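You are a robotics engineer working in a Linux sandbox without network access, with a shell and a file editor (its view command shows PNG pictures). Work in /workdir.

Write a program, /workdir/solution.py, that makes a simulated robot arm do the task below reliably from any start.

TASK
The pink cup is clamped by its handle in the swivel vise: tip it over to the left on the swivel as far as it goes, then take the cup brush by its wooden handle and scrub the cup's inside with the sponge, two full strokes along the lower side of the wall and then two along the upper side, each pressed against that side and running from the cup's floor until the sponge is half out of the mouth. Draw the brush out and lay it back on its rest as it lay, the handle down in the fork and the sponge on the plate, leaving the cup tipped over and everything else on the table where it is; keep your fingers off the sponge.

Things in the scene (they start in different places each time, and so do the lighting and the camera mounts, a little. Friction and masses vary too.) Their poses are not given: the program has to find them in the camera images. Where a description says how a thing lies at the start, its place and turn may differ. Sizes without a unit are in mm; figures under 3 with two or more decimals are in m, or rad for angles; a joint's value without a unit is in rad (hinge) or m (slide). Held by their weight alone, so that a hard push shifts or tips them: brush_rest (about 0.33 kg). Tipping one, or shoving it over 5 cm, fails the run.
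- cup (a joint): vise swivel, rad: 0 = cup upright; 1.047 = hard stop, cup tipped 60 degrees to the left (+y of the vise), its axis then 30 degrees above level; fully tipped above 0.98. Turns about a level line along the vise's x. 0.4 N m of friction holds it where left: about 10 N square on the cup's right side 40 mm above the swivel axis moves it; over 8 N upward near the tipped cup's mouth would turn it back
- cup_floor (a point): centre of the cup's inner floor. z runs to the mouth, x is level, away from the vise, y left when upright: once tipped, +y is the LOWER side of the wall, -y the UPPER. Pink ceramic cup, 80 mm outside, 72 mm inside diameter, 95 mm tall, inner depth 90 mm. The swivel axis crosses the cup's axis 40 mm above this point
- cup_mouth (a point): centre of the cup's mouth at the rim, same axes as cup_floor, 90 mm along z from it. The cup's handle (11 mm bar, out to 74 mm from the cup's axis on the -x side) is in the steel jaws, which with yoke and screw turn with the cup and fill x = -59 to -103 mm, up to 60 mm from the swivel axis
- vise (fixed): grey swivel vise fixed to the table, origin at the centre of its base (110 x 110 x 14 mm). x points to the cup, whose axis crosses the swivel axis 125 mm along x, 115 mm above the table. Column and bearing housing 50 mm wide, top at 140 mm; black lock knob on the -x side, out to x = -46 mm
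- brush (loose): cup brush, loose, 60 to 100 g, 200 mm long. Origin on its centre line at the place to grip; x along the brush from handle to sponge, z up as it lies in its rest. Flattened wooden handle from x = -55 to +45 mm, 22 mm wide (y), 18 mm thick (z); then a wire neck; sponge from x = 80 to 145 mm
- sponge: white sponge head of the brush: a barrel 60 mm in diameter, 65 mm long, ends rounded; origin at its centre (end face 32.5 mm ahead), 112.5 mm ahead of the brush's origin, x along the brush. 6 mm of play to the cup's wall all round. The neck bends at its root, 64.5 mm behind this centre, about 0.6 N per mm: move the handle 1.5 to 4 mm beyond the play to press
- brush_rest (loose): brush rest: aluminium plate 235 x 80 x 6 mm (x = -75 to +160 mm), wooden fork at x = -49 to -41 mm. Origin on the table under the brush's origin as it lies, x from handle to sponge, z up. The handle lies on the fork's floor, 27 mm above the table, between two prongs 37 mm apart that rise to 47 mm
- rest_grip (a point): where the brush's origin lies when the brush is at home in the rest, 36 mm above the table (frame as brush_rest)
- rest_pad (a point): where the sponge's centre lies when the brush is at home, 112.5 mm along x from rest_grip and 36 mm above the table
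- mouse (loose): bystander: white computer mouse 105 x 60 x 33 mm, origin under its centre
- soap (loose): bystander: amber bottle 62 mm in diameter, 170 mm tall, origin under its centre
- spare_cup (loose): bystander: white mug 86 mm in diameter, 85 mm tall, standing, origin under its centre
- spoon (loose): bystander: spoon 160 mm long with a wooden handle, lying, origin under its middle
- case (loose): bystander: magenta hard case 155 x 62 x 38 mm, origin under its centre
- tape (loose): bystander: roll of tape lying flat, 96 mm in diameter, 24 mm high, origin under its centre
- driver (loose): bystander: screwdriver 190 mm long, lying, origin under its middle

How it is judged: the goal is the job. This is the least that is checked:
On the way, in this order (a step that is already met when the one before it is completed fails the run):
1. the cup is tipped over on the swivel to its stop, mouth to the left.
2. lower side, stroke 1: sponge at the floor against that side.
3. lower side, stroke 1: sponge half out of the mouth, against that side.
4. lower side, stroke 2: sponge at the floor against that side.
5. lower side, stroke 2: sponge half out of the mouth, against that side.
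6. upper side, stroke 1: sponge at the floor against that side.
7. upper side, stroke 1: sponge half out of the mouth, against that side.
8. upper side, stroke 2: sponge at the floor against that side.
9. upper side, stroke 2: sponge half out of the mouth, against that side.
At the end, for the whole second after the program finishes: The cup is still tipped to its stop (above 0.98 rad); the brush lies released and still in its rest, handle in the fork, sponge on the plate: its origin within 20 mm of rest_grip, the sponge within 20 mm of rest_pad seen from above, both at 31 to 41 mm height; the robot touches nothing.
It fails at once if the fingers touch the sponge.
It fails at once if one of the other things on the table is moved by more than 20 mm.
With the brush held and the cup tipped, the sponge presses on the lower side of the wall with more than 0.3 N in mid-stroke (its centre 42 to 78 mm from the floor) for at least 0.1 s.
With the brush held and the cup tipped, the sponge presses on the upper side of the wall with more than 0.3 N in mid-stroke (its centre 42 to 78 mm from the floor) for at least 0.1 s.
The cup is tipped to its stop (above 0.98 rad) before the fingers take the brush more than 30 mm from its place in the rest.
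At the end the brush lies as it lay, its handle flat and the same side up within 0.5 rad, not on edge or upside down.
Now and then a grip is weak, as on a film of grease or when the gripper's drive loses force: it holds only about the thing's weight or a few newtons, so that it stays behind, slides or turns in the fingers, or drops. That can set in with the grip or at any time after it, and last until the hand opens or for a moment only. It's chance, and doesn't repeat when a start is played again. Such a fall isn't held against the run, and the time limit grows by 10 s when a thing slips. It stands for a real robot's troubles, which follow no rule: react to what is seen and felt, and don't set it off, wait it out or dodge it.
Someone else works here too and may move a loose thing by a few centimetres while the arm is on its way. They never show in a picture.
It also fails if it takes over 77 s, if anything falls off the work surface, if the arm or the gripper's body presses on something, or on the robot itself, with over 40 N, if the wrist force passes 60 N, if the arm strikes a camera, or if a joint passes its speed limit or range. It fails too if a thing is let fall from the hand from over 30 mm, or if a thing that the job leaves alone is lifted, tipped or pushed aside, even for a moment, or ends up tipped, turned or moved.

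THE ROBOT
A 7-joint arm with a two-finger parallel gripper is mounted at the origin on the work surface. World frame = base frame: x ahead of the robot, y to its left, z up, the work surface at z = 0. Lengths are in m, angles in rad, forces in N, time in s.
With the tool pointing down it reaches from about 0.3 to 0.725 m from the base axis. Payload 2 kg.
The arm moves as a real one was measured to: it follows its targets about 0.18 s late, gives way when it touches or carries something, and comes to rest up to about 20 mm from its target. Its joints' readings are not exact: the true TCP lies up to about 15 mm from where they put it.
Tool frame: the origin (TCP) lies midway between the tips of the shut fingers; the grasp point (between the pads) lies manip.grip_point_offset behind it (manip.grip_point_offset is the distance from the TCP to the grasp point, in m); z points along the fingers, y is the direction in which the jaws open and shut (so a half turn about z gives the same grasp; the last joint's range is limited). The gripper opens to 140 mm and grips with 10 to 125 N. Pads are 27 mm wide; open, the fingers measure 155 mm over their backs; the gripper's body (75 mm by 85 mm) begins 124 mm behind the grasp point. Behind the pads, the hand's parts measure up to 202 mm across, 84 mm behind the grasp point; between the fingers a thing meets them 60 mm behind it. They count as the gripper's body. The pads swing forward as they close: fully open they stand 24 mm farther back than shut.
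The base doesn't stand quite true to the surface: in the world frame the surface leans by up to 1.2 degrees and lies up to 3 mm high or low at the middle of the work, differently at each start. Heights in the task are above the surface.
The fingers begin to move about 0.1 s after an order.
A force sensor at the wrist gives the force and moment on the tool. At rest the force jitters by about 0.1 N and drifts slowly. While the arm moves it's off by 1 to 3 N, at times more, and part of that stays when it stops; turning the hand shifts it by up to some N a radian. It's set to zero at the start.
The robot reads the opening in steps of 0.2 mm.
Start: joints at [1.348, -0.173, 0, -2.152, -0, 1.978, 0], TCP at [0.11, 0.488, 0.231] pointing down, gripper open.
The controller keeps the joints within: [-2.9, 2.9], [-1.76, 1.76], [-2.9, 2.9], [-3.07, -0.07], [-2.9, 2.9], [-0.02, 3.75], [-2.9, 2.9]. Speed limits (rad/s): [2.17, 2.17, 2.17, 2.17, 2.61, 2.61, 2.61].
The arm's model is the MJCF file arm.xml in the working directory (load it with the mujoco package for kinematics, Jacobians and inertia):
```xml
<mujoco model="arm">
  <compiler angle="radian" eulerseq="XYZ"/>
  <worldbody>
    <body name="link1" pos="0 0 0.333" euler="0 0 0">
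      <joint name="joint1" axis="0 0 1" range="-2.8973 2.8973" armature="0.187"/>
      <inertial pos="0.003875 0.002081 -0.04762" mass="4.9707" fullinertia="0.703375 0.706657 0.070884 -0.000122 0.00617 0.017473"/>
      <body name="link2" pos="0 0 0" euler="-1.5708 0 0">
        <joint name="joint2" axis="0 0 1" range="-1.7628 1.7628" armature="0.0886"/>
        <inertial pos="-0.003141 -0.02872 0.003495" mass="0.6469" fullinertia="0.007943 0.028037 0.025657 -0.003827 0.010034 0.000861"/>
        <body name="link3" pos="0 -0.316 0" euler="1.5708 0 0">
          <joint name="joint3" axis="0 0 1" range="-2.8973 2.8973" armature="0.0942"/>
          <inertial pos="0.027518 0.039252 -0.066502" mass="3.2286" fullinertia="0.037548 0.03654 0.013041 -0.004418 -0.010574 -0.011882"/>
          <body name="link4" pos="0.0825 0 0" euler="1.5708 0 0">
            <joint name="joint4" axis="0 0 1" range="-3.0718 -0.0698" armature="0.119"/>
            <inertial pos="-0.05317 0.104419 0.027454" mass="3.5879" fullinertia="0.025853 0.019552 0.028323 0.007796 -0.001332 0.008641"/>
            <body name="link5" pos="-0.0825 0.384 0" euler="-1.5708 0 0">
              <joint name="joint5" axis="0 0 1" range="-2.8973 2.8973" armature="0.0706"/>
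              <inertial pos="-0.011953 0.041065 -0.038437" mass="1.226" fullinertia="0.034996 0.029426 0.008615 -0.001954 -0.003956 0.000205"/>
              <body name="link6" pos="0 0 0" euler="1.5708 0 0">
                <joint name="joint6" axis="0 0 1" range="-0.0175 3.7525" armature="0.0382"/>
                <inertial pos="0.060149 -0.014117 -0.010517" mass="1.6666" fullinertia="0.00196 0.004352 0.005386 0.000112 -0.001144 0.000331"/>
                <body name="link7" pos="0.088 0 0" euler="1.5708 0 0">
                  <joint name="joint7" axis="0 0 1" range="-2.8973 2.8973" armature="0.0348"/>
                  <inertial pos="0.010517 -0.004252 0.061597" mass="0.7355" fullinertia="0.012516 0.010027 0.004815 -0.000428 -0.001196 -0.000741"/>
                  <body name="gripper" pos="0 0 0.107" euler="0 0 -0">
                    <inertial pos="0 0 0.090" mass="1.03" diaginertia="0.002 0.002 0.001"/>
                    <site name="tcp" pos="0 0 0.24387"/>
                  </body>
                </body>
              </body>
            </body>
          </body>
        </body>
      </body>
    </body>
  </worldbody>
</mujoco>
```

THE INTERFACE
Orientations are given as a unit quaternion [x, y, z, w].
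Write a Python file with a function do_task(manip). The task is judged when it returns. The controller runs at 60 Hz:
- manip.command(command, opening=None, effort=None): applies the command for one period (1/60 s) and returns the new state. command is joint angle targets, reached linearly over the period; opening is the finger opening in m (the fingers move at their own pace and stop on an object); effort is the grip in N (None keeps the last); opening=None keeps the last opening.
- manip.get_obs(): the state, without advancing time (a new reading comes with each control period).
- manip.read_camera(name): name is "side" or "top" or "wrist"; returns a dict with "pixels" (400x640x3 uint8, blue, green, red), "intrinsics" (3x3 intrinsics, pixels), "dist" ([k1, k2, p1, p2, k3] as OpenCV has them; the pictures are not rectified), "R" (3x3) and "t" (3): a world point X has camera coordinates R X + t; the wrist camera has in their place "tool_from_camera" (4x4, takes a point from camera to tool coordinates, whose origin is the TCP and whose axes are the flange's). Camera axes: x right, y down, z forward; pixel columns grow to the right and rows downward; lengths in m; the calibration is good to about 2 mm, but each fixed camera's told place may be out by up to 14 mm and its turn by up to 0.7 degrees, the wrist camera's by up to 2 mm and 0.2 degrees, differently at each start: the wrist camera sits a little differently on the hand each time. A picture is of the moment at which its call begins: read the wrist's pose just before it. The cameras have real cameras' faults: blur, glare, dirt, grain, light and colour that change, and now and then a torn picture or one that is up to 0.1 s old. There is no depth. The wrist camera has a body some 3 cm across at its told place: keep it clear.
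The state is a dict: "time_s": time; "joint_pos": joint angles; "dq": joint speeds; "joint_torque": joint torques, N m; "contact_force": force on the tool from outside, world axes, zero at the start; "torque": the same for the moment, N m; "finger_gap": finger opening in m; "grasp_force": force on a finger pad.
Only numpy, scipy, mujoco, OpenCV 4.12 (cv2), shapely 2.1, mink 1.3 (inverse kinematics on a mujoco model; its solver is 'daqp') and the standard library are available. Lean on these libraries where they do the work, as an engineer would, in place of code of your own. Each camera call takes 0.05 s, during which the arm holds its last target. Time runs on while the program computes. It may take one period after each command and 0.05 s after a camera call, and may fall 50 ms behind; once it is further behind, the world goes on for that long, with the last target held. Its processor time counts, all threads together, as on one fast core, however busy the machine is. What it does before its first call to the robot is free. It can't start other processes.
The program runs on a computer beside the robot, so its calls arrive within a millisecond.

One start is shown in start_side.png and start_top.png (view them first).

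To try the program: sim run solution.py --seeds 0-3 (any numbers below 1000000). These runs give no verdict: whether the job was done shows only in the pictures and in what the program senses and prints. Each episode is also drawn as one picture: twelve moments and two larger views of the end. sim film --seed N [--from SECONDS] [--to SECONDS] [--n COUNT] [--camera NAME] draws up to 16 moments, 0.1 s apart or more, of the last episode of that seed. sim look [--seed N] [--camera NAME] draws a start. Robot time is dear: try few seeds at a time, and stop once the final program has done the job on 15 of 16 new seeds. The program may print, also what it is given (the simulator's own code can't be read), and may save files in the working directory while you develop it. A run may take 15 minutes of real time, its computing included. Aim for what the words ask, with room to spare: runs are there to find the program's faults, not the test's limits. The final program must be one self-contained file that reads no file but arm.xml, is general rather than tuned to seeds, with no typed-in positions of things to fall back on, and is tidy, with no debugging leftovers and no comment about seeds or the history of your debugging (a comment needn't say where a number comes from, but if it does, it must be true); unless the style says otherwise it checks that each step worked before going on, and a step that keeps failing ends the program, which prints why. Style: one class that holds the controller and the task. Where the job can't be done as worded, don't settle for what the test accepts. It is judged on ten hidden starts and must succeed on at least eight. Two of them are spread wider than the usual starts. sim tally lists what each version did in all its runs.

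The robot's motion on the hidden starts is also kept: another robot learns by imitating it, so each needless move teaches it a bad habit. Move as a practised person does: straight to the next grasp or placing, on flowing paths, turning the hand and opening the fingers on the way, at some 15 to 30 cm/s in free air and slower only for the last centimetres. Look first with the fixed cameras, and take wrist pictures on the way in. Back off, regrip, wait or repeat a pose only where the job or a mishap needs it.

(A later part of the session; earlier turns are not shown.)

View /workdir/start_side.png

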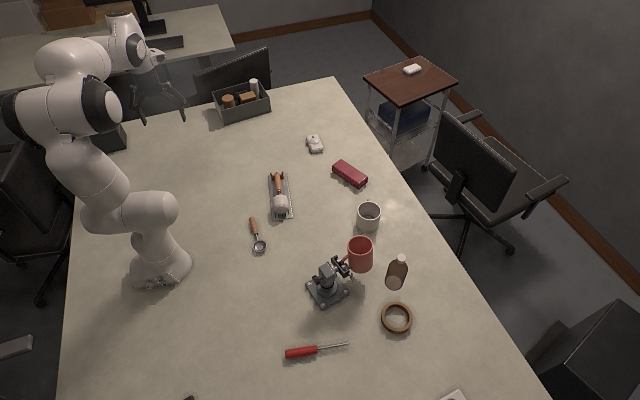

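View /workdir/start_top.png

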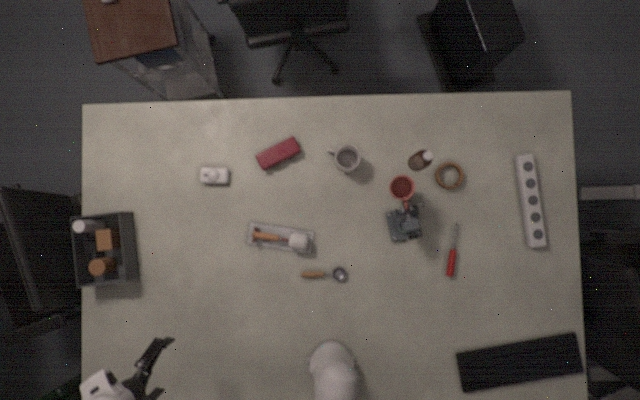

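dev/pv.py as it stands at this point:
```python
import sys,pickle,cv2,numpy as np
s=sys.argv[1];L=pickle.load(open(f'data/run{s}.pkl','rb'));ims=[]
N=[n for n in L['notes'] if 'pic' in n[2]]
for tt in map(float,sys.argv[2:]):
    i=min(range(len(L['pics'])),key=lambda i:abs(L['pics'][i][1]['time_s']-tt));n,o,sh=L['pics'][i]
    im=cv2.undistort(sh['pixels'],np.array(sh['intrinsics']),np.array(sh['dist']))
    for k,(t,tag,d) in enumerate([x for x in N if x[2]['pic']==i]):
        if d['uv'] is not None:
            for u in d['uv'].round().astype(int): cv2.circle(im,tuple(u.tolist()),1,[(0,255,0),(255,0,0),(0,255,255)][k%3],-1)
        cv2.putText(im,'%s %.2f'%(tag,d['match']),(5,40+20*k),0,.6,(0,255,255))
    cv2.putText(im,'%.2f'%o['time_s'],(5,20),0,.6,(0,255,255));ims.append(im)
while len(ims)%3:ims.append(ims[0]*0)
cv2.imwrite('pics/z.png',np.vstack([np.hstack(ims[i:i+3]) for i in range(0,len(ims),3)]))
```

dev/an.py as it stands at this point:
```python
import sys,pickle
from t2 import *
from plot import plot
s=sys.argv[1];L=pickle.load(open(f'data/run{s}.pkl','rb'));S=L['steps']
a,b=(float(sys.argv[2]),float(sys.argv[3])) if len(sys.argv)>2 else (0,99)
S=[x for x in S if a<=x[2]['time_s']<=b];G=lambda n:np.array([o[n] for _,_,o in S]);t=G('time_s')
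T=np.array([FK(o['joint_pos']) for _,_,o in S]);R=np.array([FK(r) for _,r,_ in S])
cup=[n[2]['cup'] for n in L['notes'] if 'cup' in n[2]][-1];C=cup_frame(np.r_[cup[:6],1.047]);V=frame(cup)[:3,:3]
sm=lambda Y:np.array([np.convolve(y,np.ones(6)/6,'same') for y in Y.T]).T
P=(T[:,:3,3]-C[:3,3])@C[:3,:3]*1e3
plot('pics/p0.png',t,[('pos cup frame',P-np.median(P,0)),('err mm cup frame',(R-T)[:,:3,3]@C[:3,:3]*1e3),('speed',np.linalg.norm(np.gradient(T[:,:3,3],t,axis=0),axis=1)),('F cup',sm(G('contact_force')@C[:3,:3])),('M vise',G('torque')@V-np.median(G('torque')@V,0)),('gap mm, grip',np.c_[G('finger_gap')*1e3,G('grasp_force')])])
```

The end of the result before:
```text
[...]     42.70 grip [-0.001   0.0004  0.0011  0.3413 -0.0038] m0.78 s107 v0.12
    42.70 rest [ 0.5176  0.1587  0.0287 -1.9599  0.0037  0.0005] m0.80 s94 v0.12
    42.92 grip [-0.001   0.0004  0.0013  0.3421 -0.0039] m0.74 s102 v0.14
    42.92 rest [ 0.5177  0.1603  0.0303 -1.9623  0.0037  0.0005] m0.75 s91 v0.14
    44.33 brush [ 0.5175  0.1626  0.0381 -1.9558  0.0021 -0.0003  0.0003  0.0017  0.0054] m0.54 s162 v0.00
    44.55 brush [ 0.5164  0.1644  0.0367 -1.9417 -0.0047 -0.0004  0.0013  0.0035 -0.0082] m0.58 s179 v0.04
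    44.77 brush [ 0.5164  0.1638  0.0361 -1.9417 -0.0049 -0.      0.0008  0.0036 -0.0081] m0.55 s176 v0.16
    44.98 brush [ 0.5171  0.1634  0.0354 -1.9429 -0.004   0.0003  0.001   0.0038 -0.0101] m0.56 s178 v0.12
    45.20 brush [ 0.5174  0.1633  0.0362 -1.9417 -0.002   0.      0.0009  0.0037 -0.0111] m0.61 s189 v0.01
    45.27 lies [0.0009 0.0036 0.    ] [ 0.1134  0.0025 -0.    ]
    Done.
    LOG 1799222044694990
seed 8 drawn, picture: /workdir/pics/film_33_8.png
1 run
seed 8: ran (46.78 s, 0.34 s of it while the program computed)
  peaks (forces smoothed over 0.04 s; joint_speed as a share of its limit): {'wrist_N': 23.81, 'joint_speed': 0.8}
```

```bash
cd /workdir; python3 dev/pv.py 8 13.28 14.45 15.4 15.83 16.27 26.55;  python3 dev/an.py 8 11 32; sim film --seed 8 --from 13 --to 17.5 --n 16
```

View /workdir/pics/z.png

View /workdir/pics/p0.png

```text
picture: /workdir/pics/part_0_8.png
```

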